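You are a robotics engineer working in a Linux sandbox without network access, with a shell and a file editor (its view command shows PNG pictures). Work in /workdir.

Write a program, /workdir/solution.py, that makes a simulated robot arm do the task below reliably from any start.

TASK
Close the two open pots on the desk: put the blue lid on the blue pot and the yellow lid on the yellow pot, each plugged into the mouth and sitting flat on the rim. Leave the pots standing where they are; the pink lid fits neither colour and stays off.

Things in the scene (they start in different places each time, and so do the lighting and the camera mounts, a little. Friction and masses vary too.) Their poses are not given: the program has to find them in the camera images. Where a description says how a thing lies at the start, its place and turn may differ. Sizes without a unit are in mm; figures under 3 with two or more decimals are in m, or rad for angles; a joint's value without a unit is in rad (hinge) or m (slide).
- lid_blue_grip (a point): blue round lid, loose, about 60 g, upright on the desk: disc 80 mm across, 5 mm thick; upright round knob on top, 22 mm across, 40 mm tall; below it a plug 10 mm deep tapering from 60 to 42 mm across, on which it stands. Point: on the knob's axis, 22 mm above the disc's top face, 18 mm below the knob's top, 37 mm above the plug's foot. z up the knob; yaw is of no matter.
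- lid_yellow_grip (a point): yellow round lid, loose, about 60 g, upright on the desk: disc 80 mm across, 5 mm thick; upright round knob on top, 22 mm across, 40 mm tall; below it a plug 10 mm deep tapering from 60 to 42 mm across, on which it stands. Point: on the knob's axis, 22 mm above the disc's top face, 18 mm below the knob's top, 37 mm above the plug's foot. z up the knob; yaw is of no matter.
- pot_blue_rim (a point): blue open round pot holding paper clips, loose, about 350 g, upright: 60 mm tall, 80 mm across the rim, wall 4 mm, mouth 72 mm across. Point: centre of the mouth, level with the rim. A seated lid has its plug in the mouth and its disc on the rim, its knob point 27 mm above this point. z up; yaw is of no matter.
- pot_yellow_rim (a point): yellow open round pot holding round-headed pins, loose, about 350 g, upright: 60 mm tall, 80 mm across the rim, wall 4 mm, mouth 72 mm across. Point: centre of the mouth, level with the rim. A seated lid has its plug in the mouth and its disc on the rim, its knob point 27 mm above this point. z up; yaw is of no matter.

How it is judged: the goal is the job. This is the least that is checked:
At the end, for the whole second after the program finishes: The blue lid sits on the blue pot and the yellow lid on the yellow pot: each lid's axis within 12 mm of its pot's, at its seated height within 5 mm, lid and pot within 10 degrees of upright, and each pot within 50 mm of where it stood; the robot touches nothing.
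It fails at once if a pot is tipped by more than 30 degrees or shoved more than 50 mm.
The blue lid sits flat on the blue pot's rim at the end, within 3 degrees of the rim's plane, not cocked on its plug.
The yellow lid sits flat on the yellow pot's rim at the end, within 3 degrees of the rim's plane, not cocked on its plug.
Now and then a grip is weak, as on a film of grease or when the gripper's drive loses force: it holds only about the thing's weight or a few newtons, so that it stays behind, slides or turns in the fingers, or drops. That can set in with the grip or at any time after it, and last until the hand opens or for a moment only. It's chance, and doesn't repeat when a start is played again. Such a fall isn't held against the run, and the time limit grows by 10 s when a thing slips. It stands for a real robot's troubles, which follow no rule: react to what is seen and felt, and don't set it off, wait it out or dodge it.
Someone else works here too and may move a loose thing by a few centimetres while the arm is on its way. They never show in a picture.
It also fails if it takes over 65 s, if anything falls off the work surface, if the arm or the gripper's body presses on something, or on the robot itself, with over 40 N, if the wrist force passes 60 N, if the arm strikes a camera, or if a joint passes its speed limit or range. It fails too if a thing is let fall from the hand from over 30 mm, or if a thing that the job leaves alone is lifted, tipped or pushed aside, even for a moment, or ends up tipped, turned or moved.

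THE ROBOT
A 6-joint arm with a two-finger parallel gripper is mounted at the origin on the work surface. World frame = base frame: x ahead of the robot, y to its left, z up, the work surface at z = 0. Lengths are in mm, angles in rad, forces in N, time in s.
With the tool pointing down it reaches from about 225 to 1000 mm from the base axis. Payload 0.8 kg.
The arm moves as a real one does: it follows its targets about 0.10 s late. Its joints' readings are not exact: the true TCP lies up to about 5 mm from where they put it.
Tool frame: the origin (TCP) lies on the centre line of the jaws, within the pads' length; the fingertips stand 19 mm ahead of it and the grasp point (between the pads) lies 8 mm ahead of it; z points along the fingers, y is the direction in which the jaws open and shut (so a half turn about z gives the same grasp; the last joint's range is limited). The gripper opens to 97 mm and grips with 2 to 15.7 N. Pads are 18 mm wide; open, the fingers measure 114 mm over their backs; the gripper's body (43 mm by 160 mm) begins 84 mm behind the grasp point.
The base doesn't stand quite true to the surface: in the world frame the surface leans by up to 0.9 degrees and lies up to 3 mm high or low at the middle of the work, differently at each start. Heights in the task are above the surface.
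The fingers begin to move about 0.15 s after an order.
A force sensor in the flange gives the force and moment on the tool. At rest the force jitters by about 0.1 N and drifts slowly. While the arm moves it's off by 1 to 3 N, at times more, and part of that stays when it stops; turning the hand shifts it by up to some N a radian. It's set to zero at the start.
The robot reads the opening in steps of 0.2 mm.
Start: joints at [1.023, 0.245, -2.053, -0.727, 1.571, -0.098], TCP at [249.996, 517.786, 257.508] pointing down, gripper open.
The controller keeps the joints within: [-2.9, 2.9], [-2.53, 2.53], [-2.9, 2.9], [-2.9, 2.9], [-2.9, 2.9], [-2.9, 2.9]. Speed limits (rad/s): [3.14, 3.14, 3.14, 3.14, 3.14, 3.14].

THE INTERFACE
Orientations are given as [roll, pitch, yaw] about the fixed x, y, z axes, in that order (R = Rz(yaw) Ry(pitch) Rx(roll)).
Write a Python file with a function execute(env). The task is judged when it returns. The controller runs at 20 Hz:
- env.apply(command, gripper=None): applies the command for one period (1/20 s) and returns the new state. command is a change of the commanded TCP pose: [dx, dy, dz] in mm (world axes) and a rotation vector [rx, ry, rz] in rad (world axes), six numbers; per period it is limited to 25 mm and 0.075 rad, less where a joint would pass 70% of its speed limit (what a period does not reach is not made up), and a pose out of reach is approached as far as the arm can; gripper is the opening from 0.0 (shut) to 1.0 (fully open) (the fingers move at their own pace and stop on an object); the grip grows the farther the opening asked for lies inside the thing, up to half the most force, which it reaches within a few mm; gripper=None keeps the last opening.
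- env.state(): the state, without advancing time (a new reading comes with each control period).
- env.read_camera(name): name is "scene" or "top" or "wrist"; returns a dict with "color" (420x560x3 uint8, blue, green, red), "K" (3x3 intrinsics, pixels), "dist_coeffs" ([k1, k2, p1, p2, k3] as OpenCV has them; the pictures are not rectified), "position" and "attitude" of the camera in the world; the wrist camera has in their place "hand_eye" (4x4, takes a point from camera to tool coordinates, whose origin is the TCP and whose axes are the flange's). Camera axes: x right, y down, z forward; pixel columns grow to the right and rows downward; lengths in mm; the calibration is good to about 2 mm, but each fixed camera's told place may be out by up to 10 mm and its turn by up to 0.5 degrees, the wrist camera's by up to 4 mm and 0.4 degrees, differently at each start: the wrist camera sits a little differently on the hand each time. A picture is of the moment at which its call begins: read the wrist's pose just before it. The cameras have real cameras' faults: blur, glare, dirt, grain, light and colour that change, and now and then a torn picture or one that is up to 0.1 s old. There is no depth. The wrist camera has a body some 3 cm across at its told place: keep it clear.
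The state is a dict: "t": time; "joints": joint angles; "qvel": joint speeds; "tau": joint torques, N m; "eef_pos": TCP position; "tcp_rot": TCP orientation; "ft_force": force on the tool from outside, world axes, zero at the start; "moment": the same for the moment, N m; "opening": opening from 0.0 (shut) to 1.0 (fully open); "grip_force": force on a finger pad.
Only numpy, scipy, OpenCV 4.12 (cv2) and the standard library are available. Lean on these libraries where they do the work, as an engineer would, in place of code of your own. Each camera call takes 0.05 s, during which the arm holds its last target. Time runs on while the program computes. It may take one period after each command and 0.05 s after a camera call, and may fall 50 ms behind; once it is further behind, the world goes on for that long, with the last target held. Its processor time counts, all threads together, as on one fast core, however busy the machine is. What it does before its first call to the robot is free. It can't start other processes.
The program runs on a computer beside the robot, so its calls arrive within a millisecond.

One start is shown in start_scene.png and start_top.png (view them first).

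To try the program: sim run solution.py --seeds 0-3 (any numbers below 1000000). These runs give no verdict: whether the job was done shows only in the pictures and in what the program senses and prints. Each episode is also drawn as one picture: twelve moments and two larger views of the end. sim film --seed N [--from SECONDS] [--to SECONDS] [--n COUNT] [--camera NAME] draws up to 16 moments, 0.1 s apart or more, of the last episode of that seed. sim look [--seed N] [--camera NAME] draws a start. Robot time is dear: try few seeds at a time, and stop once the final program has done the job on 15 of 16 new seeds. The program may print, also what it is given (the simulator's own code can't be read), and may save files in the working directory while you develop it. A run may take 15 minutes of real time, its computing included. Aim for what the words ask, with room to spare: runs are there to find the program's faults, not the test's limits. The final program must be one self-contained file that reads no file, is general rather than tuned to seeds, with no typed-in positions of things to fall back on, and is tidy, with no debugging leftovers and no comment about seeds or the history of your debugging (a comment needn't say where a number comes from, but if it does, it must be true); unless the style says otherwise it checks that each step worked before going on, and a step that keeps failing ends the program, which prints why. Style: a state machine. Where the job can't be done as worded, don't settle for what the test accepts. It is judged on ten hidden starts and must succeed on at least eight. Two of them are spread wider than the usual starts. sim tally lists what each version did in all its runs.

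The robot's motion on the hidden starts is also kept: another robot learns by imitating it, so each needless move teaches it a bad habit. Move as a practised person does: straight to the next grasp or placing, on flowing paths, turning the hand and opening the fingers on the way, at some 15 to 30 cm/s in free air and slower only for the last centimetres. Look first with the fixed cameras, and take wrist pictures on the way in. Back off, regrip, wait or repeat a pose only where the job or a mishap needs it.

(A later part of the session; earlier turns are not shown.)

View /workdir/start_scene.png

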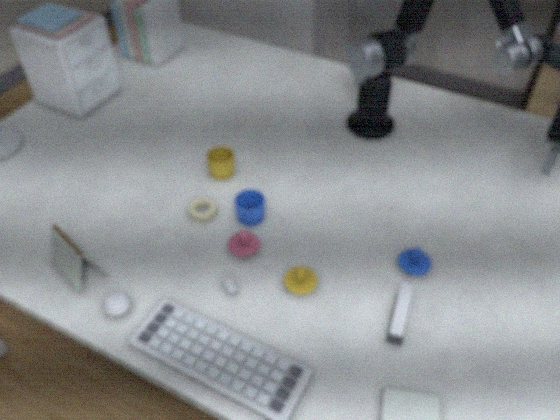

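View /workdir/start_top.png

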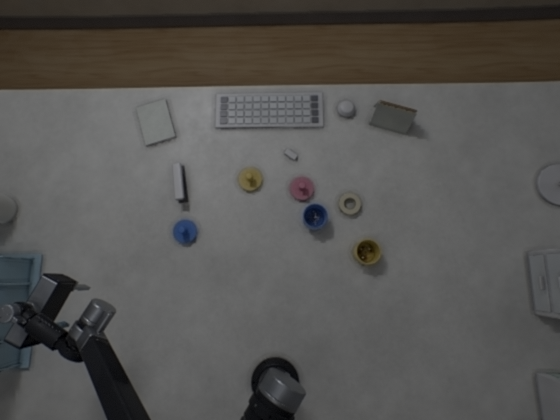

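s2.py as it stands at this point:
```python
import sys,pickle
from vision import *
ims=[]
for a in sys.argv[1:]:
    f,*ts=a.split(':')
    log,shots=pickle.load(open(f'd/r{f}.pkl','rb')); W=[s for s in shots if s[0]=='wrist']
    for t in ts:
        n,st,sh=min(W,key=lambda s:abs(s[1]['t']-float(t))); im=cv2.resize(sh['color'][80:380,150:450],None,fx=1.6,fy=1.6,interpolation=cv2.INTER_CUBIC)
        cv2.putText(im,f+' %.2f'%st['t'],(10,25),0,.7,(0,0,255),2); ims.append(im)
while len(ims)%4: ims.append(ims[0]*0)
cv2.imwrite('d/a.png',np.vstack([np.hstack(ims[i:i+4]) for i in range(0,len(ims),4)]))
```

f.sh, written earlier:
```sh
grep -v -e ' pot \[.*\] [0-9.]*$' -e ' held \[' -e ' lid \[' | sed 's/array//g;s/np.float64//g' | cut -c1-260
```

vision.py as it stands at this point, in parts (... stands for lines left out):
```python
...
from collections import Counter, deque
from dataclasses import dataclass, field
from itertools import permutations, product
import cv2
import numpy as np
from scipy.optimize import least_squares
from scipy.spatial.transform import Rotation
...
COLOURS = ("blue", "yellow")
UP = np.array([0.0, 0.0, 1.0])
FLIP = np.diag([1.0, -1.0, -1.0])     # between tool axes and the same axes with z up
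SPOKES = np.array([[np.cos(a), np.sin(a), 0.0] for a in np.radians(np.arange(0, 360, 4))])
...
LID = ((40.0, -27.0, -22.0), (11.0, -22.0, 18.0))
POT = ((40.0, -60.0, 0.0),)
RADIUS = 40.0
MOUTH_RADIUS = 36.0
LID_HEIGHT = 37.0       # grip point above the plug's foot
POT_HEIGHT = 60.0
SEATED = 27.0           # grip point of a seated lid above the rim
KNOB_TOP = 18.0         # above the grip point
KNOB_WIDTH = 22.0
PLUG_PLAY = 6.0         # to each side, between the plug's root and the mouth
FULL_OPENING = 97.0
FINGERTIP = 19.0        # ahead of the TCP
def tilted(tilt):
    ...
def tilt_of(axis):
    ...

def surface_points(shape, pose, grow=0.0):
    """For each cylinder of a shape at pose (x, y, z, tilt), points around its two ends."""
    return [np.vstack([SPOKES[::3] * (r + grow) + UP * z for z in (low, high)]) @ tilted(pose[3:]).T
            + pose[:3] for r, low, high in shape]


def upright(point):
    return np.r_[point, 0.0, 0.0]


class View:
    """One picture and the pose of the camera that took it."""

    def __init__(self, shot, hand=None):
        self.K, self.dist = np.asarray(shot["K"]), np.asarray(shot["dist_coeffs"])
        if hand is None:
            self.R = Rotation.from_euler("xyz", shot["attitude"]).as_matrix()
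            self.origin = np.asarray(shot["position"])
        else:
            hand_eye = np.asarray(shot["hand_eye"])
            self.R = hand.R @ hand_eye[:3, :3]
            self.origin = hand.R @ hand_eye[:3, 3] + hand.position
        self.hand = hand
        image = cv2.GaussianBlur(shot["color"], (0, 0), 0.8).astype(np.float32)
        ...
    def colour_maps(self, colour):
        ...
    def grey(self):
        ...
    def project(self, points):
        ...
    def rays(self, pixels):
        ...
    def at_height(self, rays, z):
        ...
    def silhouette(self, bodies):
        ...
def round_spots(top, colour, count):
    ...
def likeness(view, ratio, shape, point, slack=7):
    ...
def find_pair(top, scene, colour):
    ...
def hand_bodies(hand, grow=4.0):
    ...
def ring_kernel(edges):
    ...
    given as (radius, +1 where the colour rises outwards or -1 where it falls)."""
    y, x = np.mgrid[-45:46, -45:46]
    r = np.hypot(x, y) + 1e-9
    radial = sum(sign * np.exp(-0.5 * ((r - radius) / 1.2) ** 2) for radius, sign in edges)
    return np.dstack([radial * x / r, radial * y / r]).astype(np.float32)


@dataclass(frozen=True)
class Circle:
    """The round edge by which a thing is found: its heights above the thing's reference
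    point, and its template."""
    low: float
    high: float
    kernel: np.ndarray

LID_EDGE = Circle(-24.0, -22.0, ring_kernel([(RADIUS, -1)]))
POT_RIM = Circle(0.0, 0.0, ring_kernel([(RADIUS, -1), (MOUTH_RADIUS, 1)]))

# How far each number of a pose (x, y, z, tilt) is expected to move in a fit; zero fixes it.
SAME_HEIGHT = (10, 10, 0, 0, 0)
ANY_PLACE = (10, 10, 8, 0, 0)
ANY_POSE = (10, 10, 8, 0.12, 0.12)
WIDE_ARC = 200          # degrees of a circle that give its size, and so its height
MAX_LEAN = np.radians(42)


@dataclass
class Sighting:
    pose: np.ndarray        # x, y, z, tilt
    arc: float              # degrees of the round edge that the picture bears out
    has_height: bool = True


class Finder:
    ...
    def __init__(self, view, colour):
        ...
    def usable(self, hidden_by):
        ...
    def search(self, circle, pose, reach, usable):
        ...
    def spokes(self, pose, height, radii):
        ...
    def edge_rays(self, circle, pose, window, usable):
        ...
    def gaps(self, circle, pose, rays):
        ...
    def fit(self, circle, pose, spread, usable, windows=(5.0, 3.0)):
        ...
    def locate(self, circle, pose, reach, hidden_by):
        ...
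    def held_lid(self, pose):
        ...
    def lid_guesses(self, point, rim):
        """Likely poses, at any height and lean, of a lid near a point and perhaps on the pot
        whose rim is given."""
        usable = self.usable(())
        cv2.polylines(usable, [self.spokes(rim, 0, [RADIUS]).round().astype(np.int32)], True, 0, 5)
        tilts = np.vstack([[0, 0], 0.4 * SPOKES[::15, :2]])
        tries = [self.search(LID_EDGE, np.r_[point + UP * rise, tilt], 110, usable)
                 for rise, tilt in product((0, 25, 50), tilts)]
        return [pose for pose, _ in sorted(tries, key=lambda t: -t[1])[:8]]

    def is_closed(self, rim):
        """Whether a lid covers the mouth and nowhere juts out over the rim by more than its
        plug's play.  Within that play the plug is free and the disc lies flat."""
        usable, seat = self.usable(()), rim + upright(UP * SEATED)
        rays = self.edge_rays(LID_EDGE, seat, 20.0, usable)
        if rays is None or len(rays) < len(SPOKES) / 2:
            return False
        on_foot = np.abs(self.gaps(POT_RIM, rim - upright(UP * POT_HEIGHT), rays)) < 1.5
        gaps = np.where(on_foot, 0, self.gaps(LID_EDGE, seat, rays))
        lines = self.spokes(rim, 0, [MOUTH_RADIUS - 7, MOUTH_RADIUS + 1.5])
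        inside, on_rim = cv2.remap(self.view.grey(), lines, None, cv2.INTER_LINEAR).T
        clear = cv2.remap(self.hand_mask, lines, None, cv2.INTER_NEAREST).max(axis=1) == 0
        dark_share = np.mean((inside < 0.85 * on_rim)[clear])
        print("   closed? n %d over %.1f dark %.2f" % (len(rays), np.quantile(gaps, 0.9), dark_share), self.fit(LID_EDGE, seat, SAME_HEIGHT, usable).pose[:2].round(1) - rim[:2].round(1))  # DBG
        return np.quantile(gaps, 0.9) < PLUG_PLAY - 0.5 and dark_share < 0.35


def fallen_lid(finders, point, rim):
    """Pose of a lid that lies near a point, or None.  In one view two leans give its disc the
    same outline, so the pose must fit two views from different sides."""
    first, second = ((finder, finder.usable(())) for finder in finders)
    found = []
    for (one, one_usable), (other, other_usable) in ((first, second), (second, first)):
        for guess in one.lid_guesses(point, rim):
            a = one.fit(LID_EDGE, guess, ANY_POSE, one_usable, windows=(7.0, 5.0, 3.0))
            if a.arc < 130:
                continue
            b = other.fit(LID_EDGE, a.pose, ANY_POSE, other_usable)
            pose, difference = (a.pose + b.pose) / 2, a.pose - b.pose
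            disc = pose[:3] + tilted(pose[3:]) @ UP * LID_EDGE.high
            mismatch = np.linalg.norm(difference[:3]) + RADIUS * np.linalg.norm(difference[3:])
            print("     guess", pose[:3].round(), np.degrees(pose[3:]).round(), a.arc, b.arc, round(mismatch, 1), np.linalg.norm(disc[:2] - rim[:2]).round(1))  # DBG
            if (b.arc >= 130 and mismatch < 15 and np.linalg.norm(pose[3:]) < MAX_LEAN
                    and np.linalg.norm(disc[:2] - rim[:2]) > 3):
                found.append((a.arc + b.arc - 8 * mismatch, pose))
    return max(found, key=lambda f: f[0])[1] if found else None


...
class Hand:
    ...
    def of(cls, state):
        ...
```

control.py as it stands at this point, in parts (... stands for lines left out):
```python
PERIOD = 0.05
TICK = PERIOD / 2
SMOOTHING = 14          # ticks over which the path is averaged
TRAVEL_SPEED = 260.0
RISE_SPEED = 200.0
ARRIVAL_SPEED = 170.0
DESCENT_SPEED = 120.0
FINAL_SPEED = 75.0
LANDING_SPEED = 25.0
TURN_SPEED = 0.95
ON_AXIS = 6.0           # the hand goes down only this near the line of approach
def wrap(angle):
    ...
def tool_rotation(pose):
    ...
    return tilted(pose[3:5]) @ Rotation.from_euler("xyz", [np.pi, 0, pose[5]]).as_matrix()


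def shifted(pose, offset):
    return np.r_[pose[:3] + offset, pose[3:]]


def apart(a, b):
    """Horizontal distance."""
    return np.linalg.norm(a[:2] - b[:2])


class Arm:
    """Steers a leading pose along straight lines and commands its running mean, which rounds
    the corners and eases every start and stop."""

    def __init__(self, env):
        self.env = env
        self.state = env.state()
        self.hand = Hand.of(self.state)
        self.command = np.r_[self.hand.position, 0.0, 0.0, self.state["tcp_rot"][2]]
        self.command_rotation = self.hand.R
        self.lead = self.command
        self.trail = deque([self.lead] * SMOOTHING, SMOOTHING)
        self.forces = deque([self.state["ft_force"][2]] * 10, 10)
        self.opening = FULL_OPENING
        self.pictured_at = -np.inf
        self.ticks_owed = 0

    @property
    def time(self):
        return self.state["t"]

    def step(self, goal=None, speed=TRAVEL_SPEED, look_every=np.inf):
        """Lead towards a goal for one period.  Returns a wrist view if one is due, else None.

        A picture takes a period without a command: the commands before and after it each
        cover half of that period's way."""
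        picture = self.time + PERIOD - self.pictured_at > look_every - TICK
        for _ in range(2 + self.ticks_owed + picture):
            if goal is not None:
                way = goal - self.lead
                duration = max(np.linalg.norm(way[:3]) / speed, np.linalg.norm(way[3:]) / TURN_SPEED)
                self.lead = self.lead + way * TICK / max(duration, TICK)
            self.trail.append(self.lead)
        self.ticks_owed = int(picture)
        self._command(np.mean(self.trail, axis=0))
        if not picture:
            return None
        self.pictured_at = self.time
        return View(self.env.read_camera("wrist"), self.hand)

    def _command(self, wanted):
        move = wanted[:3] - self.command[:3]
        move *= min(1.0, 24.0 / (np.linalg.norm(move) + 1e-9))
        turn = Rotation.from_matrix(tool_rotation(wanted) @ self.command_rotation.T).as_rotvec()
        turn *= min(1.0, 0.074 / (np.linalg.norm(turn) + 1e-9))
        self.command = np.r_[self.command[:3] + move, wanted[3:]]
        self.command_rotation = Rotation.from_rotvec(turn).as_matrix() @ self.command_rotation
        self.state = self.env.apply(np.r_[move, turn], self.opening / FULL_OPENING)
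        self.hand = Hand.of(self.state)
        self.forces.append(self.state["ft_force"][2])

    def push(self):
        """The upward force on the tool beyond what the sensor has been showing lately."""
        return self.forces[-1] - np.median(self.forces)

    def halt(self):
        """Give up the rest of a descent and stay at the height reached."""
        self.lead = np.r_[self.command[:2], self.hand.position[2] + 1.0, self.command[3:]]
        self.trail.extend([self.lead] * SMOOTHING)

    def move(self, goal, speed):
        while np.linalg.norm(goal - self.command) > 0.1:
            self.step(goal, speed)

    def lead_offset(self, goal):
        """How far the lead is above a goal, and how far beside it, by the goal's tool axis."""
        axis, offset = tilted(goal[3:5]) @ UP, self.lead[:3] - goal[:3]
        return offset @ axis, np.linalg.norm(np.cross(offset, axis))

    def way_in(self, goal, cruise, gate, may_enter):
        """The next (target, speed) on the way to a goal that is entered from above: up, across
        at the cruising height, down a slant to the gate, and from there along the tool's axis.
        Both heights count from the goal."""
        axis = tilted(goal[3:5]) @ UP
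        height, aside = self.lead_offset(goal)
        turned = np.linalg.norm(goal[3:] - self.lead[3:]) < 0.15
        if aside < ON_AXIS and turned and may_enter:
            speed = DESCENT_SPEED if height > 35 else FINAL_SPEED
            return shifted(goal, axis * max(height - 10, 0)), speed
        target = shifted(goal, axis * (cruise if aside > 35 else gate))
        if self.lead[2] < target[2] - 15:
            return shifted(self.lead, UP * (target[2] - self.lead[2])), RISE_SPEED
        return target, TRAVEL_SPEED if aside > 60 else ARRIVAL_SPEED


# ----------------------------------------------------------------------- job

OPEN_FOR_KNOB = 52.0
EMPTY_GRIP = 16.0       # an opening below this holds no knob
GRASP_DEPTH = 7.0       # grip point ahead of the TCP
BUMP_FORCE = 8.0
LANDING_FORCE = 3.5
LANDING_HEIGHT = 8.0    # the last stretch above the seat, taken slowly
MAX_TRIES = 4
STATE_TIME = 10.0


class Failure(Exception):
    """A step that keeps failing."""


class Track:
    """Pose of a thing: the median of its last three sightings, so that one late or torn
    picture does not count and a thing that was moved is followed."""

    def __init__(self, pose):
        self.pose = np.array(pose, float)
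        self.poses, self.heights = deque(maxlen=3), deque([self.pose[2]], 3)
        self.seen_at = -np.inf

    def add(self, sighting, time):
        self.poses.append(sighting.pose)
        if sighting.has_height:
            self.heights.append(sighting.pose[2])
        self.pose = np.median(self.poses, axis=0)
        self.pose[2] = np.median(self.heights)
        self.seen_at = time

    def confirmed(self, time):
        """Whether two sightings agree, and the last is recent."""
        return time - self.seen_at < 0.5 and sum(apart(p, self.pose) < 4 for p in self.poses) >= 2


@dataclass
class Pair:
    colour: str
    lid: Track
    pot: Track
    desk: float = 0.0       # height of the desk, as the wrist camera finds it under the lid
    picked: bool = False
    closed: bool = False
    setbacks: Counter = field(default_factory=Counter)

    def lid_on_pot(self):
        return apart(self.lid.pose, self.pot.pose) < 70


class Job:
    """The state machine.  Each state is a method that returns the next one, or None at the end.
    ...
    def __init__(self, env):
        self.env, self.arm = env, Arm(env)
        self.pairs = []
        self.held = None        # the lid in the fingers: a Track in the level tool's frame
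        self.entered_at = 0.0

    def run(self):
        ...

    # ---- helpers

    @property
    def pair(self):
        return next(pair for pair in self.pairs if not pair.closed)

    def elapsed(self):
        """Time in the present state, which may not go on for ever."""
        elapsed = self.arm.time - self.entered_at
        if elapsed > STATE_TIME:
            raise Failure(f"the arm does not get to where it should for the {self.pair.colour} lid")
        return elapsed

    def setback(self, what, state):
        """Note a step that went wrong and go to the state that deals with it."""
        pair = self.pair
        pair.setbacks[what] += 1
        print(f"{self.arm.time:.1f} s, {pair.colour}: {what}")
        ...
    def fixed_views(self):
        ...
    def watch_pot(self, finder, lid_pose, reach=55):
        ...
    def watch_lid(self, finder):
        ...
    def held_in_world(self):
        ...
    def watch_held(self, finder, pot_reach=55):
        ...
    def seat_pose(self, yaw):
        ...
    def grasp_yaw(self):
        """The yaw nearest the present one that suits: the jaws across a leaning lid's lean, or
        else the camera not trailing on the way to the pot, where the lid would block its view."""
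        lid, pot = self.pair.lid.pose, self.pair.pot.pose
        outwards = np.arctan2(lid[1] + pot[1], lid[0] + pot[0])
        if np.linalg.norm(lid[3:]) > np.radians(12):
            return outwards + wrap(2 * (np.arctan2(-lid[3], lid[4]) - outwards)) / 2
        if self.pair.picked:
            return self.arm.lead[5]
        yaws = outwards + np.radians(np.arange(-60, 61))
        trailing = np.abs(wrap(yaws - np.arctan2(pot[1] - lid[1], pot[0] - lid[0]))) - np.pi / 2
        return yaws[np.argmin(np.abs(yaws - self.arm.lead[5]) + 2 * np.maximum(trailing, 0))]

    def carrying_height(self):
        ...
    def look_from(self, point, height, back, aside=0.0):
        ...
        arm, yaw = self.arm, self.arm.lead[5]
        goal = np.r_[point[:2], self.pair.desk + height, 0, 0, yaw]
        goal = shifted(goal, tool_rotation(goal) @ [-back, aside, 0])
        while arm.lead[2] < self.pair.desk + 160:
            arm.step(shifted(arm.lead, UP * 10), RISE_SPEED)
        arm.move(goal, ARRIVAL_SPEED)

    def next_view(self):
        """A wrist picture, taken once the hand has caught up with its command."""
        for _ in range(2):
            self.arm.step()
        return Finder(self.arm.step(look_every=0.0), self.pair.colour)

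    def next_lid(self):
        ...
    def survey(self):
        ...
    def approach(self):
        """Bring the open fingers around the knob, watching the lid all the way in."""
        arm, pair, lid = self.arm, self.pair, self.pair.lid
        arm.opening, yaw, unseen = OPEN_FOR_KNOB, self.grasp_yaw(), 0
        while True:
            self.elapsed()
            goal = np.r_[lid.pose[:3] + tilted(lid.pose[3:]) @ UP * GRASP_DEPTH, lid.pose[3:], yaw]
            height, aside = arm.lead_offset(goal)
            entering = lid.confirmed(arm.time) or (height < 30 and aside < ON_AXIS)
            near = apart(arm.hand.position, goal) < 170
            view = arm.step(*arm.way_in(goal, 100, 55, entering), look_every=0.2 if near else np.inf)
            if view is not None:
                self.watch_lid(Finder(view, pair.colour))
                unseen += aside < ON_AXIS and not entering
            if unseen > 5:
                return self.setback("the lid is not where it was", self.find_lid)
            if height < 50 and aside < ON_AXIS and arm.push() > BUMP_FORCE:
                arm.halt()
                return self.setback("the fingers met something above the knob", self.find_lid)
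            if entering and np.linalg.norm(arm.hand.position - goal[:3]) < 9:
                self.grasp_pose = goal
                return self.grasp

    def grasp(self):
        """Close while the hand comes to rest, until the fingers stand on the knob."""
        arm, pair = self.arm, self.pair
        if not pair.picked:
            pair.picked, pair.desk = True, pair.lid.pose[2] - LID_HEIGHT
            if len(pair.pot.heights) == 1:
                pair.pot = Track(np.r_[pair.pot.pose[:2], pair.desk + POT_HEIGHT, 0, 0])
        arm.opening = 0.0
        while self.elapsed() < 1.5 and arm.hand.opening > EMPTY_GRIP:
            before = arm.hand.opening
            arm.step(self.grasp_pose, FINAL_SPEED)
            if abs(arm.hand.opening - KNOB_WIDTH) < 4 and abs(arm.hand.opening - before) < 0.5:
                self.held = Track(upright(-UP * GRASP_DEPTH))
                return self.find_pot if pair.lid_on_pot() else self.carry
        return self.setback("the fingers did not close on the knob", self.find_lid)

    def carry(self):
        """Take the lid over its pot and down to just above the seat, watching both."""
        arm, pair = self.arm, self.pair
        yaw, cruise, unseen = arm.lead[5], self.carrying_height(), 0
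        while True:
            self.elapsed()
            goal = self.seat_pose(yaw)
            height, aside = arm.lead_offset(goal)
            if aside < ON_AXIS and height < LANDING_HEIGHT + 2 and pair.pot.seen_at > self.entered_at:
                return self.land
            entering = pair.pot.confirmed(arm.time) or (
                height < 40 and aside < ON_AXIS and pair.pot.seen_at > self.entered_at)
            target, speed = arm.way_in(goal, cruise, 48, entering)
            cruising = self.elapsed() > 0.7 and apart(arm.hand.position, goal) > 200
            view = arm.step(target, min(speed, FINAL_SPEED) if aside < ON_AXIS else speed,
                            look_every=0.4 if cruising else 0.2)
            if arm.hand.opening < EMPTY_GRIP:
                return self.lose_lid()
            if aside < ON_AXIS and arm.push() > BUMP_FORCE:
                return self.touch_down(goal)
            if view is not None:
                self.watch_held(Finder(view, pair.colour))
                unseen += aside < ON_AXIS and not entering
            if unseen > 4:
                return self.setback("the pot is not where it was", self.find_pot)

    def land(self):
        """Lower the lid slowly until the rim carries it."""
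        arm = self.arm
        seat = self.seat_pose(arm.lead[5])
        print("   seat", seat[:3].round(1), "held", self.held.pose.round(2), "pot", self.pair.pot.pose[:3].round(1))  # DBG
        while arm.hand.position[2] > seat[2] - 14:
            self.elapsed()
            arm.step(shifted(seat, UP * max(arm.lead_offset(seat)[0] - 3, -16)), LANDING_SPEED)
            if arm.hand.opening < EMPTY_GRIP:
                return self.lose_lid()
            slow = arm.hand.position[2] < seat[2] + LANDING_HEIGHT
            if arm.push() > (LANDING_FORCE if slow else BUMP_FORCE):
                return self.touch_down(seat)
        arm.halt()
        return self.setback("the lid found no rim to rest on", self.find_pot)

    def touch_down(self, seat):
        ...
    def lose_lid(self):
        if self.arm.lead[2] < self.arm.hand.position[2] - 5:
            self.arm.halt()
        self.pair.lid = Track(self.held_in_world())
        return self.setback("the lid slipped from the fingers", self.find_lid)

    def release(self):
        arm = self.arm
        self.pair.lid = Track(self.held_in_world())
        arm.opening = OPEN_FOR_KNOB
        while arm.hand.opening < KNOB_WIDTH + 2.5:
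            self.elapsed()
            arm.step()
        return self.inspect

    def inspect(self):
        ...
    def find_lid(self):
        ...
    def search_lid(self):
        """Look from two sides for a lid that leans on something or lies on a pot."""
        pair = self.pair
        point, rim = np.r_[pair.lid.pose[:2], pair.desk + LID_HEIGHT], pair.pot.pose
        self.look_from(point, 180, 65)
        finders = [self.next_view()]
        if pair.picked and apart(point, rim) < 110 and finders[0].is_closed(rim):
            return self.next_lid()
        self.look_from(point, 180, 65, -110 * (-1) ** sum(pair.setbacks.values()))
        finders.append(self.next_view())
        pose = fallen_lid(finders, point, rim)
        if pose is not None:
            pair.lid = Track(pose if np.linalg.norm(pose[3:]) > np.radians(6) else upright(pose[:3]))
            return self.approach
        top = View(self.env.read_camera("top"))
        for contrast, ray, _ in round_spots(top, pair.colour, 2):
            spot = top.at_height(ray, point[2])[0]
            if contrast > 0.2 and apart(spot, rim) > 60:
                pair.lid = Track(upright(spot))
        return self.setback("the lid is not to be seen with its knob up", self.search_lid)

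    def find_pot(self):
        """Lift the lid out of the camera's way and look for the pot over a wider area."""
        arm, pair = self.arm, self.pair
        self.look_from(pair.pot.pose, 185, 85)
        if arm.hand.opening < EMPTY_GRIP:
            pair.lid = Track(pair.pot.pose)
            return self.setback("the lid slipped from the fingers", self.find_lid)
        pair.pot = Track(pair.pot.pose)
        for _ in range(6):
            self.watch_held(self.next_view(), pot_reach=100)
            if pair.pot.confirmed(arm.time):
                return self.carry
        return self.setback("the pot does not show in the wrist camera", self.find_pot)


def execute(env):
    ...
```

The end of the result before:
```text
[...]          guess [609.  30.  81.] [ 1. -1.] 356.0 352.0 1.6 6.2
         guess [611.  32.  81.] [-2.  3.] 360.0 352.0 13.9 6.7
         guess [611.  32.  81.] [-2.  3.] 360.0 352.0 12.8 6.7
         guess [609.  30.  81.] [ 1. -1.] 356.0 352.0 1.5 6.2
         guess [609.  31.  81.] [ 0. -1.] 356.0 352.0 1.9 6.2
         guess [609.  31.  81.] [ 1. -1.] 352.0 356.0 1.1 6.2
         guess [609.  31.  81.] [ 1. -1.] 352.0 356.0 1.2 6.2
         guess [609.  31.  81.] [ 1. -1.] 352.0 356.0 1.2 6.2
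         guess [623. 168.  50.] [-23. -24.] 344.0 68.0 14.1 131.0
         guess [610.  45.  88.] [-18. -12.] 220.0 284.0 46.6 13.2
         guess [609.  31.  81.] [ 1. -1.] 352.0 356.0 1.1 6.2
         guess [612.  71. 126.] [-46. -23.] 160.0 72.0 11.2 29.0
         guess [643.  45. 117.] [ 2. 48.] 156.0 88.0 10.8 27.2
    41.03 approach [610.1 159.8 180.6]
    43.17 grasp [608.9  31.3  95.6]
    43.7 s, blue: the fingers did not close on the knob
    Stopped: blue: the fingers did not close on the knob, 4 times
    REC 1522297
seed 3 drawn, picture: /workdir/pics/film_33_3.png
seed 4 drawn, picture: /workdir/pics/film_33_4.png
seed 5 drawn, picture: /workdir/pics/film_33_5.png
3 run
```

```bash
cd /workdir; python3 s2.py 1532439:7.5:11.7:13.5 1534018:12.3:15.3 1522297:6.6:9:9.9; sim film --seed 3 --from 5.6 --to 6.8 --n 12
```

View /workdir/d/a.png

View /workdir/pics/film_33_3.png

```text
picture: /workdir/pics/part_0_3.png
```

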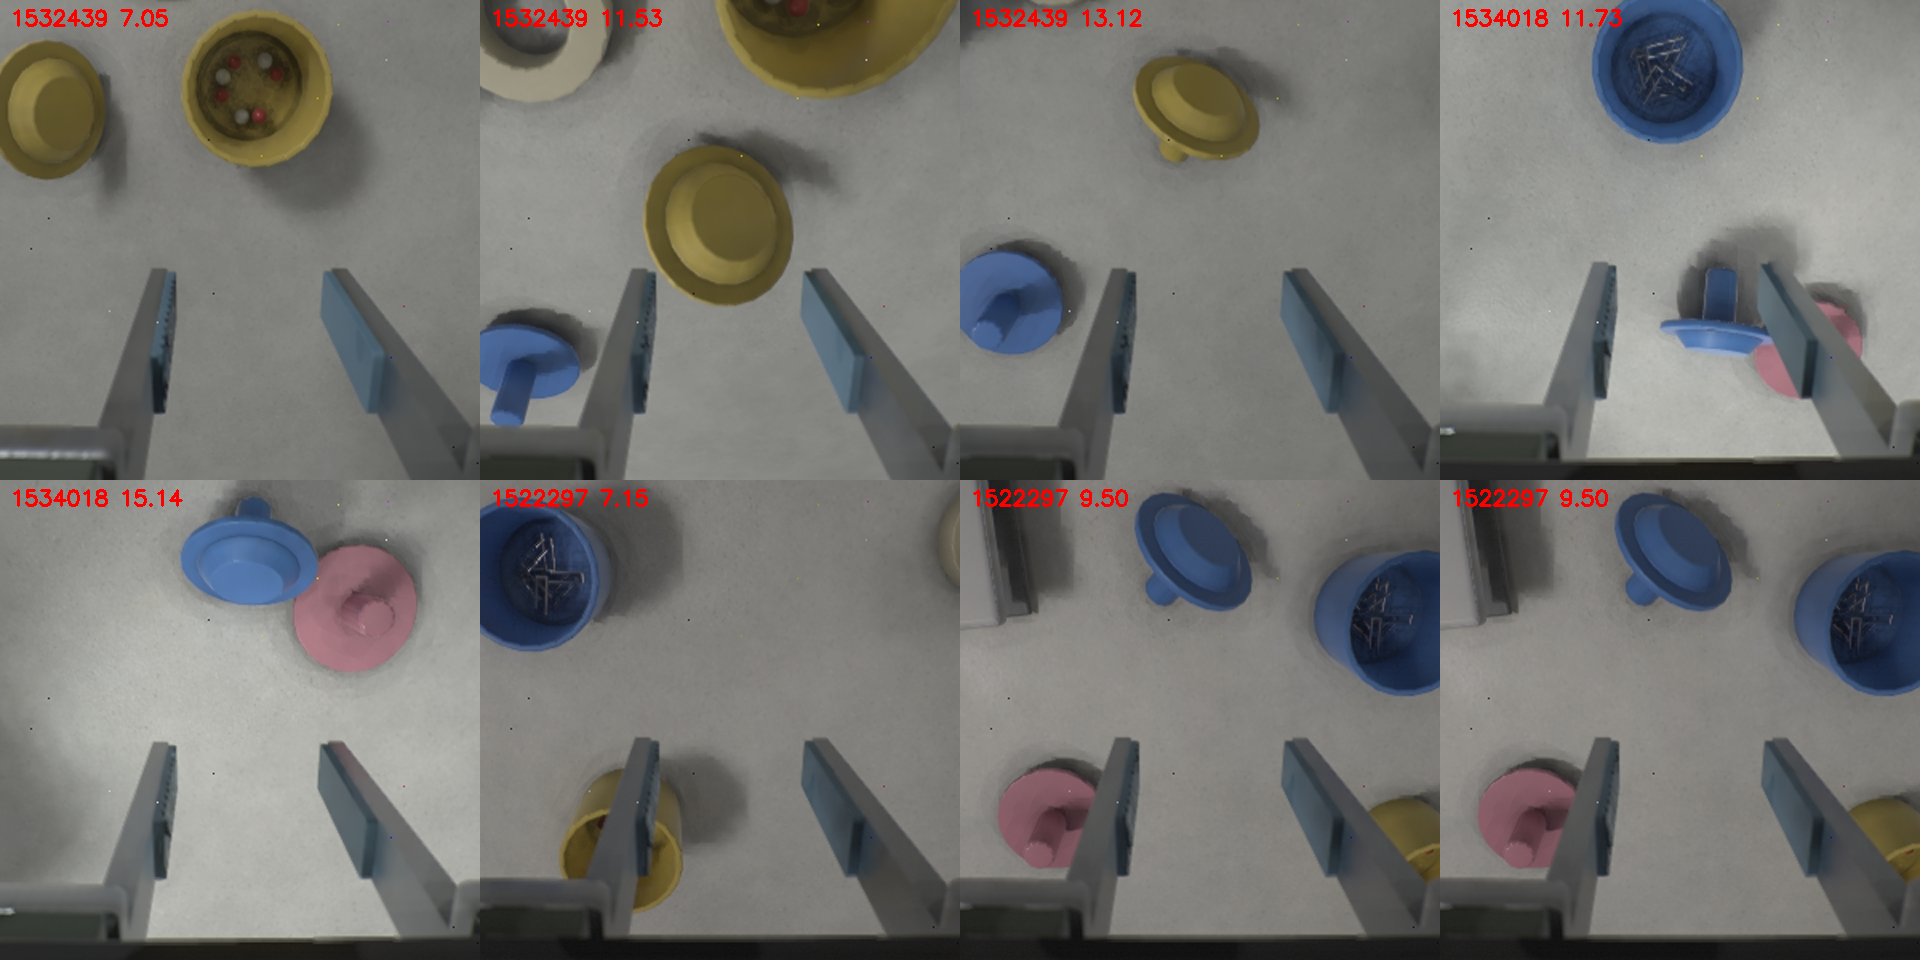

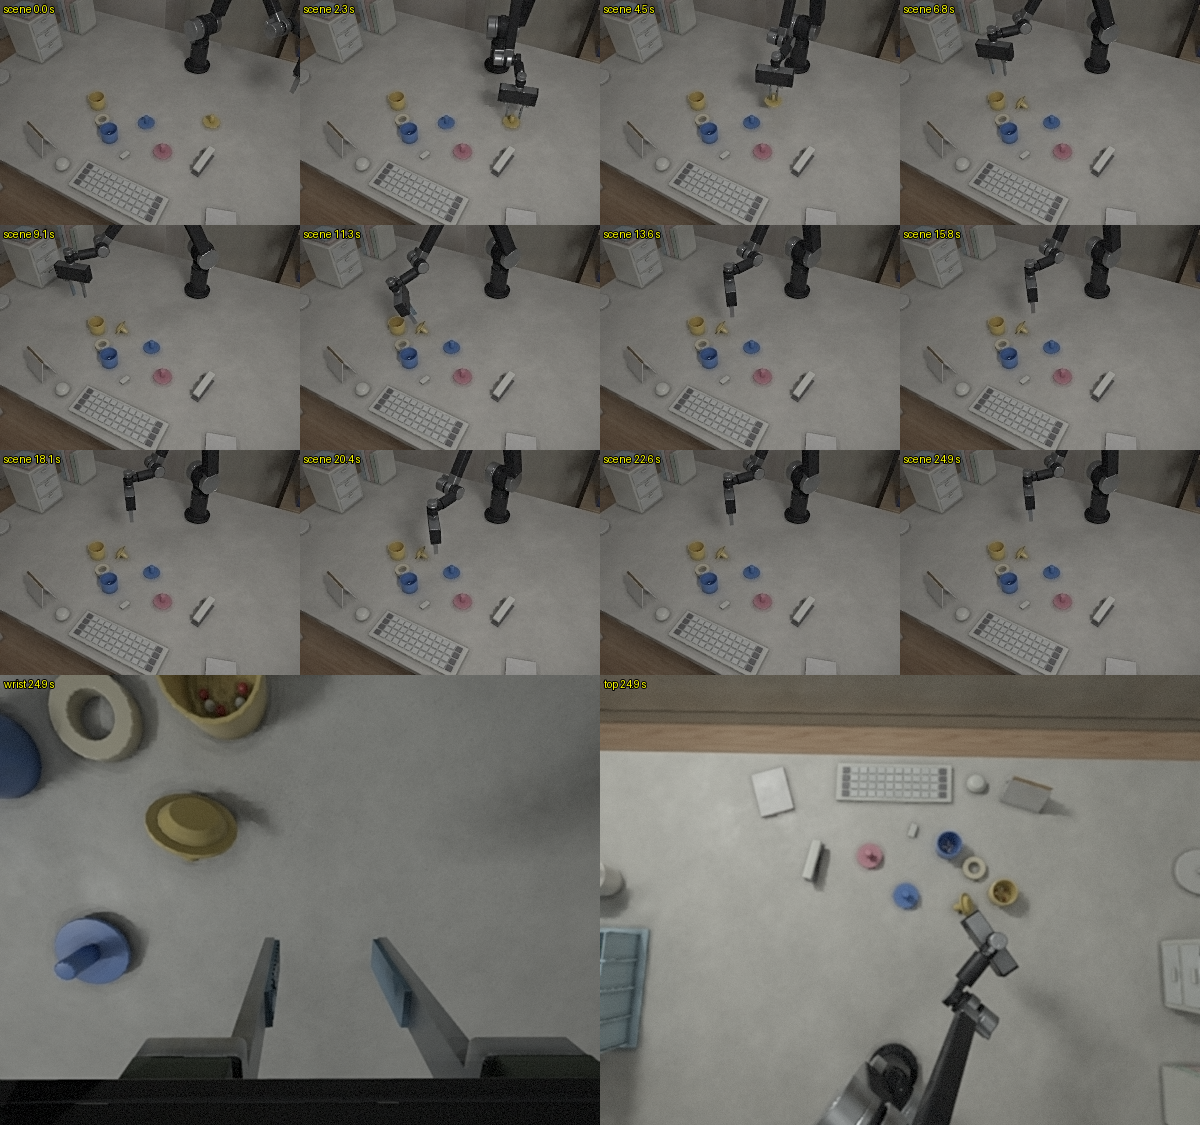

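```bash
cd /workdir; python3 - <<'E'
s=open('vision.py').read()
a=s.index("        lines = self.spokes(rim, 0, [MOUTH_RADIUS - 7"); b=s.index('def fallen_lid(')
s=s[:a]+'''        print("   closed? n %d over %.1f dark %.2f" % (len(rays), np.quantile(gaps, 0.9), self.hollowness(rim)), self.fit(LID_EDGE, seat, SAME_HEIGHT, usable).pose[:2].round(1) - rim[:2].round(1))  # DBG
        return np.quantile(gaps, 0.9) < PLUG_PLAY - 0.5 and self.hollowness(rim) < 0.35

    def hollowness(self, rim):
        """The share of a circle that is darker inside than on its edge, as an open pot is."""
        lines = self.spokes(rim, 0, [MOUTH_RADIUS - 7, MOUTH_RADIUS + 1.5])
        inside, edge = cv2.remap(self.view.grey(), lines, None, cv2.INTER_LINEAR).T
        clear = cv2.remap(self.hand_mask, lines, None, cv2.INTER_NEAREST).max(axis=1) == 0
        return np.count_nonzero((inside < 0.85 * edge) & clear) / max(np.count_nonzero(clear), 1)


'''+s[b:]
open('vision.py','w').write(s)
E
cat vision.py control.py rec.py > dev.py; sim run dev.py --seeds 10-17 > d/o.txt 2>&1; sh f.sh < d/o.txt | grep -v -E '^    [0-9.]+ (survey|approach|grasp|carry|land|release|inspect)|printed|drawn'
```

```text
seed 10: ran (14.65 s)
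  peaks (forces smoothed over 0.04 s; joint_speed as a share of its limit): {'wrist_N': 11.97, 'joint_speed': 0.29}
    [('blue', ([437.,  22.]), ([558., 203.])), ('yellow', ([613., -61.]), ([ 540., -169.]))]
       touch [1.5 0.8 0. ] 11.4
       closed? n 65 over 2.0 dark 0.26 [1.8 1.2]
       touch [ 0.8 -0.   1.2] 10.7
       closed? n 69 over 1.2 dark 0.08 [1.1 0.5]
    13.3 s: both pots are closed
    REC 1570828
seed 11: ran (17.1 s)
  peaks (forces smoothed over 0.04 s; joint_speed as a share of its limit): {'wrist_N': 12.54, 'joint_speed': 0.3}
    [('yellow', ([413., -33.]), ([431., 137.])), ('blue', ([ 533., -147.]), ([632., -87.]))]
    4.5 s, yellow: the lid slipped from the fingers
    4.55 find_lid [424.8 -39.6  97.6]
       quick [425.1 -40.7  31.2] 340.0
       touch [1.3 0.6 1.5] 11.7
       closed? n 64 over 2.1 dark 0.30 [1.7 0.1]
       touch [ 1.1  0.4 -0.1] 5.8
       closed? n 63 over 2.3 dark 0.13 [ 1.1 -1. ]
    15.8 s: both pots are closed
    REC 1529962
seed 12: ran (15.55 s)
  peaks (forces smoothed over 0.04 s; joint_speed as a share of its limit): {'wrist_N': 11.98, 'joint_speed': 0.22}
    [('blue', ([509., 286.]), ([ 404., -304.])), ('yellow', ([ 626., -114.]), ([683., 189.]))]
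       touch [ 0.8 -0.1 -0.5] 6.5
       closed? n 66 over 1.2 dark 0.03 [ 1.7 -0.1]
       touch [ 0.5  1.5 -0.6] 6.0
       closed? n 69 over 2.8 dark 0.19 [2.3 1.9]
    14.2 s: both pots are closed
    REC 1540374
seed 13: ran (14.55 s)
  peaks (forces smoothed over 0.04 s; joint_speed as a share of its limit): {'wrist_N': 11.51, 'joint_speed': 0.21}; upsets: ['lid_blue was moved 32 mm at 1.5 s']
    [('blue', ([560., 113.]), ([586., -64.])), ('yellow', ([ 550., -164.]), ([551., 266.]))]
       touch [ 1.6  0.2 -0.5] 10.8
       closed? n 66 over 1.8 dark 0.19 [2.2 0. ]
       touch [1.4 0.7 0.8] 8.3
       closed? n 68 over 2.0 dark 0.25 [2.1 0.9]
    13.2 s: both pots are closed
    REC 1576076
seed 14: ran (14.65 s)
  peaks (forces smoothed over 0.04 s; joint_speed as a share of its limit): {'wrist_N': 13.0, 'joint_speed': 0.22}
    [('yellow', ([639., 255.]), ([ 505., -167.])), ('blue', ([519.,  54.]), ([661., -96.]))]
       touch [ 0.6 -0.4  1.4] 9.9
       closed? n 67 over 1.6 dark 0.04 [ 1.5 -0.5]
       touch [1.5 0.1 4. ] 5.8
       closed? n 68 over 2.6 dark 0.10 [ 3.  -0.1]
    13.3 s: both pots are closed
    REC 1556483
seed 15: ran (17.25 s)
  peaks (forces smoothed over 0.04 s; joint_speed as a share of its limit): {'wrist_N': 11.62, 'joint_speed': 0.42}
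    [('blue', ([374., 281.]), ([530.,  -3.])), ('yellow', ([647.,  57.]), ([ 447., -155.]))]
       touch [ 1.4  0.3 -0.7] 10.2
       closed? n 66 over 1.3 dark 0.19 [1.4 1. ]
    9.4 s, yellow: the lid slipped from the fingers
    9.45 find_lid [653.5  54.4  82.6]
       quick [656.9  57.5  38.4] 344.0
       touch [0.5 0.3 2.2] 8.1
       closed? n 71 over 2.1 dark 0.03 [0.9 0.8]
    15.9 s: both pots are closed
    REC 1526977
seed 16: ran (13.95 s)
  peaks (forces smoothed over 0.04 s; joint_speed as a share of its limit): {'wrist_N': 13.28, 'joint_speed': 0.28}; upsets: ['lid_blue was moved 20 mm at 0.6 s']
    [('blue', ([345., 320.]), ([432.,  83.])), ('yellow', ([684.,  -7.]), ([ 507., -302.]))]
       touch [ 1.4  0.5 -2.3] 12.2
       closed? n 69 over 1.4 dark 0.03 [1.5 0.8]
       touch [ 0.8 -0.6  0.1] 12.0
       closed? n 66 over 1.6 dark 0.16 [ 1.5 -1.3]
    12.7 s: both pots are closed
    REC 1529497
seed 17: ran (15.55 s)
  peaks (forces smoothed over 0.04 s; joint_speed as a share of its limit): {'wrist_N': 14.52, 'joint_speed': 0.27}
    [('blue', ([436., 237.]), ([ 403., -216.])), ('yellow', ([685., 130.]), ([ 491., -131.]))]
       touch [ 0.9 -0.  -0. ] 10.1
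       closed? n 67 over 1.2 dark 0.06 [ 1.6 -0.2]
       touch [ 1.  -0.4  1.1] 11.4
       closed? n 67 over 1.5 dark 0.07 [ 1.6 -0.4]
    14.2 s: both pots are closed
    REC 1548305
8 run
```

```bash
cd /workdir; python3 - <<'E'
s=open('vision.py').read()
s=s.replace("self.hollowness(rim) < 0.35","self.hollowness(rim) < 0.5")
s=s.replace("""        tilts = np.vstack([[0, 0], 0.4 * SPOKES[::15, :2]])
        tries = [self.search(LID_EDGE, np.r_[point + UP * rise, tilt], 110, usable)
                 for rise, tilt in product((0, 25, 50), tilts)]
""","""        leans = np.vstack([[0, 0], 0.4 * SPOKES[::15, :2]])
        planes = [np.r_[point + UP * rise, tilt] for rise, tilt in product((0, 25, 50), leans)]
        planes += [np.r_[point + UP * 8, tilt] for tilt in FLIPPED_LEAN * SPOKES[::6, :2]]
        tries = [self.search(LID_EDGE, plane, 110, usable) for plane in planes]
""")
s=s.replace("key=lambda t: -t[1])[:8]]","key=lambda t: -t[1])[:10]]")
s=s.replace("MAX_LEAN = np.radians(42)\n","""MAX_LEAN = np.radians(42)       # of a lid that is taken by its knob from above
FLIPPED_LEAN = np.arctan2(KNOB_TOP - LID[0][2], RADIUS - KNOB_WIDTH / 2)   # resting on knob and edge
""")
a=s.index('def fallen_lid('); b=s.index('@dataclass\nclass Hand')
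s=s[:a]+'''def fallen_disc(finders, point, rim):
    """Pose of a lid that lies near a point, taking its disc's upper side for the knob's, or None.
    In one view two leans give the same outline, so the pose must fit views from two sides."""
    first, second = ((finder, finder.usable(())) for finder in finders)
    found = []
    for (one, one_usable), (other, other_usable) in ((first, second), (second, first)):
        for guess in one.lid_guesses(point, rim):
            a = one.fit(LID_EDGE, guess, ANY_POSE, one_usable, windows=(7.0, 5.0, 3.0))
            if a.arc < 150:
                continue
            b = other.fit(LID_EDGE, a.pose, ANY_POSE, other_usable)
            pose, difference = (a.pose + b.pose) / 2, a.pose - b.pose
            disc = np.r_[on_axis(pose, LID_EDGE.high), pose[3:]]
            mismatch = np.linalg.norm(difference[:3]) + RADIUS * np.linalg.norm(difference[3:])
            is_pot = apart(disc, rim) < 25 and min(f.hollowness(disc) for f in finders) > 0.5
            if mismatch < 14: print("     guess", pose[:3].round(), np.degrees(pose[3:]).round(), a.arc, b.arc, round(mismatch, 1), apart(disc, rim).round(1), is_pot)  # DBG
            if a.arc + b.arc >= 360 and mismatch < 12 and apart(disc, rim) > 2.5 and not is_pot:
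                found.append((a.arc + b.arc - 8 * mismatch, pose))
    return max(found, key=lambda f: f[0])[1] if found else None


def is_flipped(finders, pose):
    """Whether the disc at a pose leans as a lid on its knob does, with a knob below it."""
    knob_end = on_axis(pose, LID[0][1] - 33)
    return abs(np.linalg.norm(pose[3:]) - FLIPPED_LEAN) < np.radians(9) and all(
        cv2.getRectSubPix(f.coloured, (1, 1), tuple(f.view.project(knob_end)[0])).all() for f in finders)


'''+s[b:]
s=s.replace('''def upright(point):
    return np.r_[point, 0.0, 0.0]
''','''def upright(point):
    return np.r_[point, 0.0, 0.0]


def on_axis(pose, height):
    """The point at a height along a pose's own axis."""
    return pose[:3] + tilted(pose[3:5]) @ UP * height


def apart(a, b):
    """Horizontal distance."""
    return np.linalg.norm(a[:2] - b[:2])
''')
open('vision.py','w').write(s)

s=open('control.py').read()
s=s.replace('''def apart(a, b):
    """Horizontal distance."""
    return np.linalg.norm(a[:2] - b[:2])


''','')
s=s.replace("np.r_[lid.pose[:3] + tilted(lid.pose[3:]) @ UP * GRASP_DEPTH, lid.pose[3:], yaw]","np.r_[on_axis(lid.pose, GRASP_DEPTH), lid.pose[3:], yaw]")
s=s.replace("""    picked: bool = False
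""","""    origin: np.ndarray = None   # where the lid was first picked up
""").replace("""    desk: float = 0.0       # height of the desk, as the wrist camera finds it under the lid
""","")
s=s.replace("""    def lid_on_pot(self):""","""    @property
    def picked(self):
        return self.origin is not None

    @property
    def desk(self):
        \"\"\"Height of the desk, as the wrist camera found it under the lid.\"\"\"
        return self.origin[2] - LID_HEIGHT if self.picked else 0.0

    def lid_on_pot(self):""")
a=s.index('    def grasp(self):'); b=s.index('    def carry(self):')
s=s[:a]+'''    def grasp(self):
        arm, pair = self.arm, self.pair
        if not pair.picked:
            pair.origin = pair.lid.pose[:3].copy()
            if len(pair.pot.heights) == 1:      # not measured yet
                pair.pot = Track(upright(np.r_[pair.pot.pose[:2], pair.desk + POT_HEIGHT]))
        if not self.close_on_knob():
            return self.setback("the fingers did not close on the knob", self.find_lid)
        self.held = Track(upright(-UP * GRASP_DEPTH))
        return self.find_pot if pair.lid_on_pot() else self.carry

'''+s[b:]
s=s.replace('''    def next_view(self):''','''    def close_on_knob(self):
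        """Close while the hand comes to rest.  Returns whether the fingers stand on a knob."""
        arm, start = self.arm, self.arm.time
        arm.opening = 0.0
        while arm.time < start + 1.5 and arm.hand.opening > EMPTY_GRIP:
            before = arm.hand.opening
            arm.step(self.grasp_pose, FINAL_SPEED)
            if abs(arm.hand.opening - KNOB_WIDTH) < 4 and abs(arm.hand.opening - before) < 0.5:
                return True
        return False

    def open_fingers(self, beyond):
        self.arm.opening = OPEN_FOR_KNOB
        while self.arm.hand.opening < beyond:
            self.check_time()
            self.arm.step()

    def next_view(self):''')
s=s.replace('''        arm = self.arm
        self.pair.lid = Track(self.held_in_world())
        arm.opening = OPEN_FOR_KNOB
        while arm.hand.opening < KNOB_WIDTH + 2.5:
            self.elapsed()
            arm.step()
''','''        self.pair.lid = Track(self.held_in_world())
        self.open_fingers(beyond=KNOB_WIDTH + 2.5)
''')
s=s.replace('''    def elapsed(self):
        """Time in the present state, which may not go on for ever."""
        elapsed = self.arm.time - self.entered_at
        if elapsed > STATE_TIME:
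            raise Failure(f"the arm does not get to where it should for the {self.pair.colour} lid")
        return elapsed
''','''    def check_time(self):
        if self.arm.time - self.entered_at > STATE_TIME:
            raise Failure(f"{self.pair.colour}: the hand does not get to where it is sent")
''').replace("self.elapsed() > 0.7","arm.time > self.entered_at + 0.7").replace("self.elapsed()","self.check_time()")
s=s.replace("""            return outwards + wrap(2 * (np.arctan2(-lid[3], lid[4]) - outwards)) / 2
""","""            return yaw_across(lid)
""")
s=s.replace('''class Arm:''','''def yaw_across(pose):
    """The yaw, of the two, with the camera outwards that sets the jaws across a pose's lean."""
    outwards = np.arctan2(pose[1], pose[0])
    return outwards + wrap(2 * (np.arctan2(-pose[3], pose[4]) - outwards)) / 2


class Arm:''')
s=s.replace('''        pose = fallen_lid(finders, point, rim)
        if pose is not None:
            pair.lid''','''        pose = fallen_disc(finders, point, rim)
        if pose is not None and pair.picked and is_flipped(finders, pose):
            pair.lid = Track(pose)
            return self.setback("the lid has flipped onto its knob", self.take_flipped)
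        if pose is not None and np.linalg.norm(pose[3:]) < MAX_LEAN:
            pair.lid''')
s=s.replace('"the lid is not to be seen with its knob up"','"the lid is not to be seen where its knob can be taken"')
s=s.replace('''    def find_pot(self):''','''    def take_flipped(self):
        """Take a flipped lid's knob from the side, coming in alongside the disc."""
        arm, disc = self.arm, self.pair.lid.pose
        lean = np.linalg.norm(disc[3:])
        knob = np.r_[on_axis(disc, LID[0][1] - SIDE_GRIP), disc[3:] * (lean - np.pi / 2) / lean]
        goal = self.grasp_pose = np.r_[on_axis(knob, SIDE_DEPTH), knob[3:], yaw_across(knob)]
        while np.linalg.norm(arm.hand.position - goal[:3]) > 6:
            self.check_time()
            arm.step(*arm.way_in(goal, 150, 80, True))
            if arm.lead_offset(goal)[0] < 60 and arm.push() > BUMP_FORCE:
                arm.halt()
                break
        if self.close_on_knob():
            return self.stand_up
        self.open_fingers(beyond=KNOB_WIDTH + 10)
        arm.move(np.r_[on_axis(arm.lead, 60), arm.lead[3:]], DESCENT_SPEED)
        return self.setback("the fingers did not close on the knob", self.search_lid)

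    def stand_up(self):
        """Swing the hand over to its other side and set the lid down where it first stood, on
        its edge and leaning so little that it rocks onto its plug."""
        arm, pair = self.arm, self.pair
        swing = -arm.lead[3:5] / np.linalg.norm(arm.lead[3:5])
        ahead = np.cross(UP, np.r_[swing, 0])      # the way the knob will point
        tool = np.r_[np.zeros(3), swing * np.pi / 4, arm.lead[5]]
        edge = np.r_[pair.origin[:2], pair.desk] + ahead * RADIUS
        knob = edge + (UP + ahead) / np.sqrt(2) * (SIDE_GRIP + 5) + (UP - ahead) / np.sqrt(2) * RADIUS
        goal = shifted(tool, knob + on_axis(tool, SIDE_DEPTH))
        while arm.lead[2] < goal[2] + 110:
            arm.step(shifted(arm.lead, UP * 10), RISE_SPEED)
        pair.lid = Track(upright(pair.lid.pose[:3]))
        for target, speed in ((130, TRAVEL_SPEED), (14, DESCENT_SPEED), (-12, LANDING_SPEED)):
            target = shifted(goal, UP * target)
            while np.linalg.norm(arm.lead - target) > 0.1:
                self.check_time()
                arm.step(target, speed)
                if arm.hand.opening < EMPTY_GRIP:
                    pair.lid = Track(upright(arm.hand.position))
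                    return self.setback("the lid slipped from the fingers", self.search_lid)
                if arm.hand.position[2] < goal[2] + 14 and arm.push() > LANDING_FORCE:
                    print("   down", (arm.hand.position - goal[:3]).round(1))  # DBG
                    break
        arm.halt()
        self.open_fingers(beyond=OPEN_FOR_KNOB - 3)
        while arm.lead[2] < goal[2] + 90:
            arm.step(shifted(arm.lead, UP * 10), RISE_SPEED)
        pair.lid = Track(upright(pair.origin))
        return self.approach

    def find_pot(self):''')
s=s.replace("        pair.lid = Track(upright(pair.lid.pose[:3]))\n        for target","        for target")
s=s.replace("BUMP_FORCE = 8.0","SIDE_GRIP = 20.0        # a flipped lid's knob is taken this far from the disc,\nSIDE_DEPTH = 13.0       # and this far ahead of the TCP\nBUMP_FORCE = 8.0")
s=s.replace("        self.entered_at = 0.0\n","        self.grasp_pose = None\n        self.entered_at = 0.0\n")
s=s.replace('''        if pair.picked and apart(point, rim) < 110 and finders[0].is_closed(rim):
            return self.next_lid()
''','''        seen = finders[0].locate(POT_RIM, rim, 30, ())
        if seen.arc >= 300 and finders[0].hollowness(seen.pose) > 0.5:
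            pair.pot, rim = Track(seen.pose), seen.pose     # open, and perhaps nudged by the fall
        elif pair.picked and finders[0].is_closed(rim):
            return self.next_lid()
''')
open('control.py','w').write(s)
E
(cat vision.py control.py hook.py rec.py; echo "DROP_AT=(125,250)") > drop.py; sim run drop.py --seeds 3,5 > d/o.txt 2>&1; sh f.sh < d/o.txt
```

```text
seed 3: ran (38.45 s, 1.4 s of it while the program computed)
  peaks (forces smoothed over 0.04 s; joint_speed as a share of its limit): {'wrist_N': 8.51, 'joint_speed': 0.41}; upsets: ['lid_blue was moved 25 mm at 2.3 s']
  printed:
    0.00 survey [249.8 517.4 256.7]
    [('yellow', ([391., 214.]), ([ 534., -334.])), ('blue', ([536., -56.]), ([ 684., -165.]))]
    0.00 approach [249.8 517.4 256.7]
    2.60 grasp [393.9 222.2  47.6]
    3.05 carry [393.3 221.8  42.6]
    EMULATED DROP 5.5
    6.0 s, yellow: the lid slipped from the fingers
    6.05 find_lid [ 534.1 -317.6  140.7]
    6.05 search_lid [ 534.1 -317.6  140.7]
         guess [ 498. -234.   44.] [51. 11.] 360.0 360.0 2.7 119.9 False
         guess [ 499. -218.   53.] [16. 12.] 360.0 108.0 6.7 124.4 False
         guess [ 499. -218.   57.] [16. 11.] 360.0 152.0 12.5 124.1 False
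         guess [ 499. -218.   53.] [16. 12.] 360.0 100.0 5.5 124.4 False
         guess [ 498. -234.   44.] [51. 11.] 360.0 360.0 2.9 120.0 False
    8.2 s, yellow: the lid has flipped onto its knob
    8.20 take_flipped [ 497.9 -440.1  178.4]
    12.52 stand_up [ 488.9 -189.    26.5]
       down [-0.1  0.6  2.9]
    17.57 approach [390.6 241.6  96.4]
    19.12 grasp [391.1 227.8  51.4]
    19.57 carry [391.7 228.5  43.4]
    22.92 land [ 539.  -328.3  120.5]
       touch [0.7 0.  0.8] 7.1
    23.47 release [ 537.1 -327.7   93.9]
    23.67 inspect [ 536.8 -327.4   92.9]
       closed? n 68 over 1.8 dark 0.13 [ 1.6 -0.4]
    24.02 approach [ 533.3 -324.8  112.6]
    26.47 grasp [526.  -26.4  50.1]
    26.92 carry [526.3 -26.5  43.9]
    EMULATED DROP 27.5667
    28.1 s, blue: the lid slipped from the fingers
    28.12 find_lid [616.2 -99.4 147.9]
       quick [581.9 -43.7  36.3] 180.0
    28.77 search_lid [ 662.8 -137.9  150.6]
       closed? n 90 over -0.2 dark 0.61 [ 0.1 -0.5]
         guess [584. -43.  37.] [-0. -2.] 360.0 360.0 1.8 153.2 False
         guess [584. -43.  37.] [-0. -2.] 360.0 360.0 1.8 153.2 False
         guess [584. -43.  37.] [-0. -2.] 360.0 360.0 1.8 153.2 False
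         guess [584. -43.  37.] [-0. -2.] 360.0 360.0 1.8 153.2 False
         guess [584. -44.  37.] [ 0. -2.] 360.0 360.0 1.8 153.2 False
         guess [584. -43.  37.] [-0. -2.] 360.0 360.0 1.8 153.2 False
         guess [584. -43.  37.] [-0. -2.] 360.0 360.0 1.8 153.2 False
         guess [584. -43.  37.] [-0. -2.] 360.0 360.0 1.9 153.2 False
         guess [584. -43.  37.] [-0. -2.] 360.0 360.0 1.8 153.2 False
         guess [584. -43.  37.] [-0. -2.] 360.0 360.0 1.8 153.2 False
         guess [584. -43.  37.] [ 0. -2.] 360.0 360.0 1.8 153.2 False
         guess [584. -43.  37.] [-0. -2.] 360.0 360.0 1.8 153.2 False
         guess [584. -43.  37.] [-0. -2.] 360.0 360.0 1.8 153.2 False
         guess [584. -43.  37.] [ 0. -2.] 360.0 360.0 1.8 153.2 False
         guess [584. -43.  37.] [-0. -2.] 360.0 360.0 1.7 153.2 False
         guess [584. -43.  37.] [-0. -2.] 360.0 360.0 1.8 153.2 False
    31.22 approach [490.9 -75.7 180.2]
    33.45 grasp [585.4 -43.8  51.3]
    33.95 carry [585.3 -43.8  45.8]
    35.70 land [ 686.1 -158.3  121.9]
       touch [1.5 0.  0.2] 6.8
    36.25 release [ 687.2 -159.8   97.3]
    36.45 inspect [ 686.4 -159.6   96.1]
       closed? n 67 over 2.5 dark 0.10 [ 2.6 -0.3]
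    37.1 s: both pots are closed
    REC 1532439
seed 5: ran (32.27 s, 0.53 s of it while the program computed)
  peaks (forces smoothed over 0.04 s; joint_speed as a share of its limit): {'wrist_N': 12.75, 'joint_speed': 0.46}
  printed:
    0.00 survey [249.7 517.4 256.7]
    [('blue', ([590., 182.]), ([604.,  32.])), ('yellow', ([ 540., -329.]), ([434., -27.]))]
    0.00 approach [249.7 517.4 256.7]
    3.15 grasp [598.2 185.2  49.2]
    3.60 carry [596.2 184.7  44.8]
    EMULATED DROP 4.45
    5.0 s, blue: the lid slipped from the fingers
    5.00 find_lid [612.3  42.5 144.1]
    5.00 search_lid [612.3  42.5 144.1]
         guess [654. 146.  48.] [31. 43.] 340.0 356.0 1.8 127.0 False
         guess [654. 146.  48.] [31. 43.] 340.0 356.0 1.7 127.0 False
         guess [654. 146.  48.] [31. 43.] 356.0 340.0 1.8 127.0 False
         guess [654. 146.  48.] [31. 43.] 356.0 340.0 1.7 127.0 False
         guess [654. 146.  48.] [31. 43.] 356.0 340.0 1.7 127.0 False
         guess [654. 146.  48.] [31. 43.] 356.0 340.0 1.8 127.0 False
         guess [654. 146.  48.] [31. 42.] 204.0 340.0 2.4 127.1 False
         guess [654. 146.  48.] [31. 43.] 356.0 340.0 1.7 127.0 False
    7.2 s, blue: the lid has flipped onto its knob
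    7.15 take_flipped [556.7 -74.3 180.8]
    10.72 stand_up [617.7 173.1  30.9]
       down [0.6 0.2 1.3]
    15.62 approach [575.3 195.8  95.4]
    17.23 grasp [594.1 181.6  50.9]
    17.68 carry [593.1 182.2  45.2]
    19.32 land [610.6  32.4 124.3]
       touch [1.  0.4 0.9] 9.3
    19.98 release [610.7  32.6  93.2]
    20.18 inspect [609.6  32.6  91.8]
       closed? n 67 over 1.8 dark 0.11 [1.6 0.6]
    20.52 approach [605.5  32.8 111.9]
    23.12 grasp [ 551.  -336.5   42.9]
    23.57 carry [ 551.3 -336.6   38.7]
    EMULATED DROP 24.625
    25.2 s, yellow: the lid slipped from the fingers
    25.18 find_lid [ 472.8 -125.8  139.3]
       quick [ 460.9 -173.9   30.5] 264.0
    25.82 approach [453.3 -68.  141.3]
    27.32 grasp [ 460.5 -172.    44.9]
    27.77 carry [ 460.4 -172.5   40. ]
    29.43 land [440.  -24.6 122.8]
       touch [1.1 0.3 0.9] 13.9
    30.07 release [440.5 -24.4  91.7]
    30.27 inspect [439.1 -24.   90.6]
       closed? n 66 over 0.8 dark 0.20 [1.  0.4]
    31.0 s: both pots are closed
    REC 1522297
seed 3 drawn, picture: /workdir/pics/film_43_3.png
seed 5 drawn, picture: /workdir/pics/film_43_5.png
2 run
```

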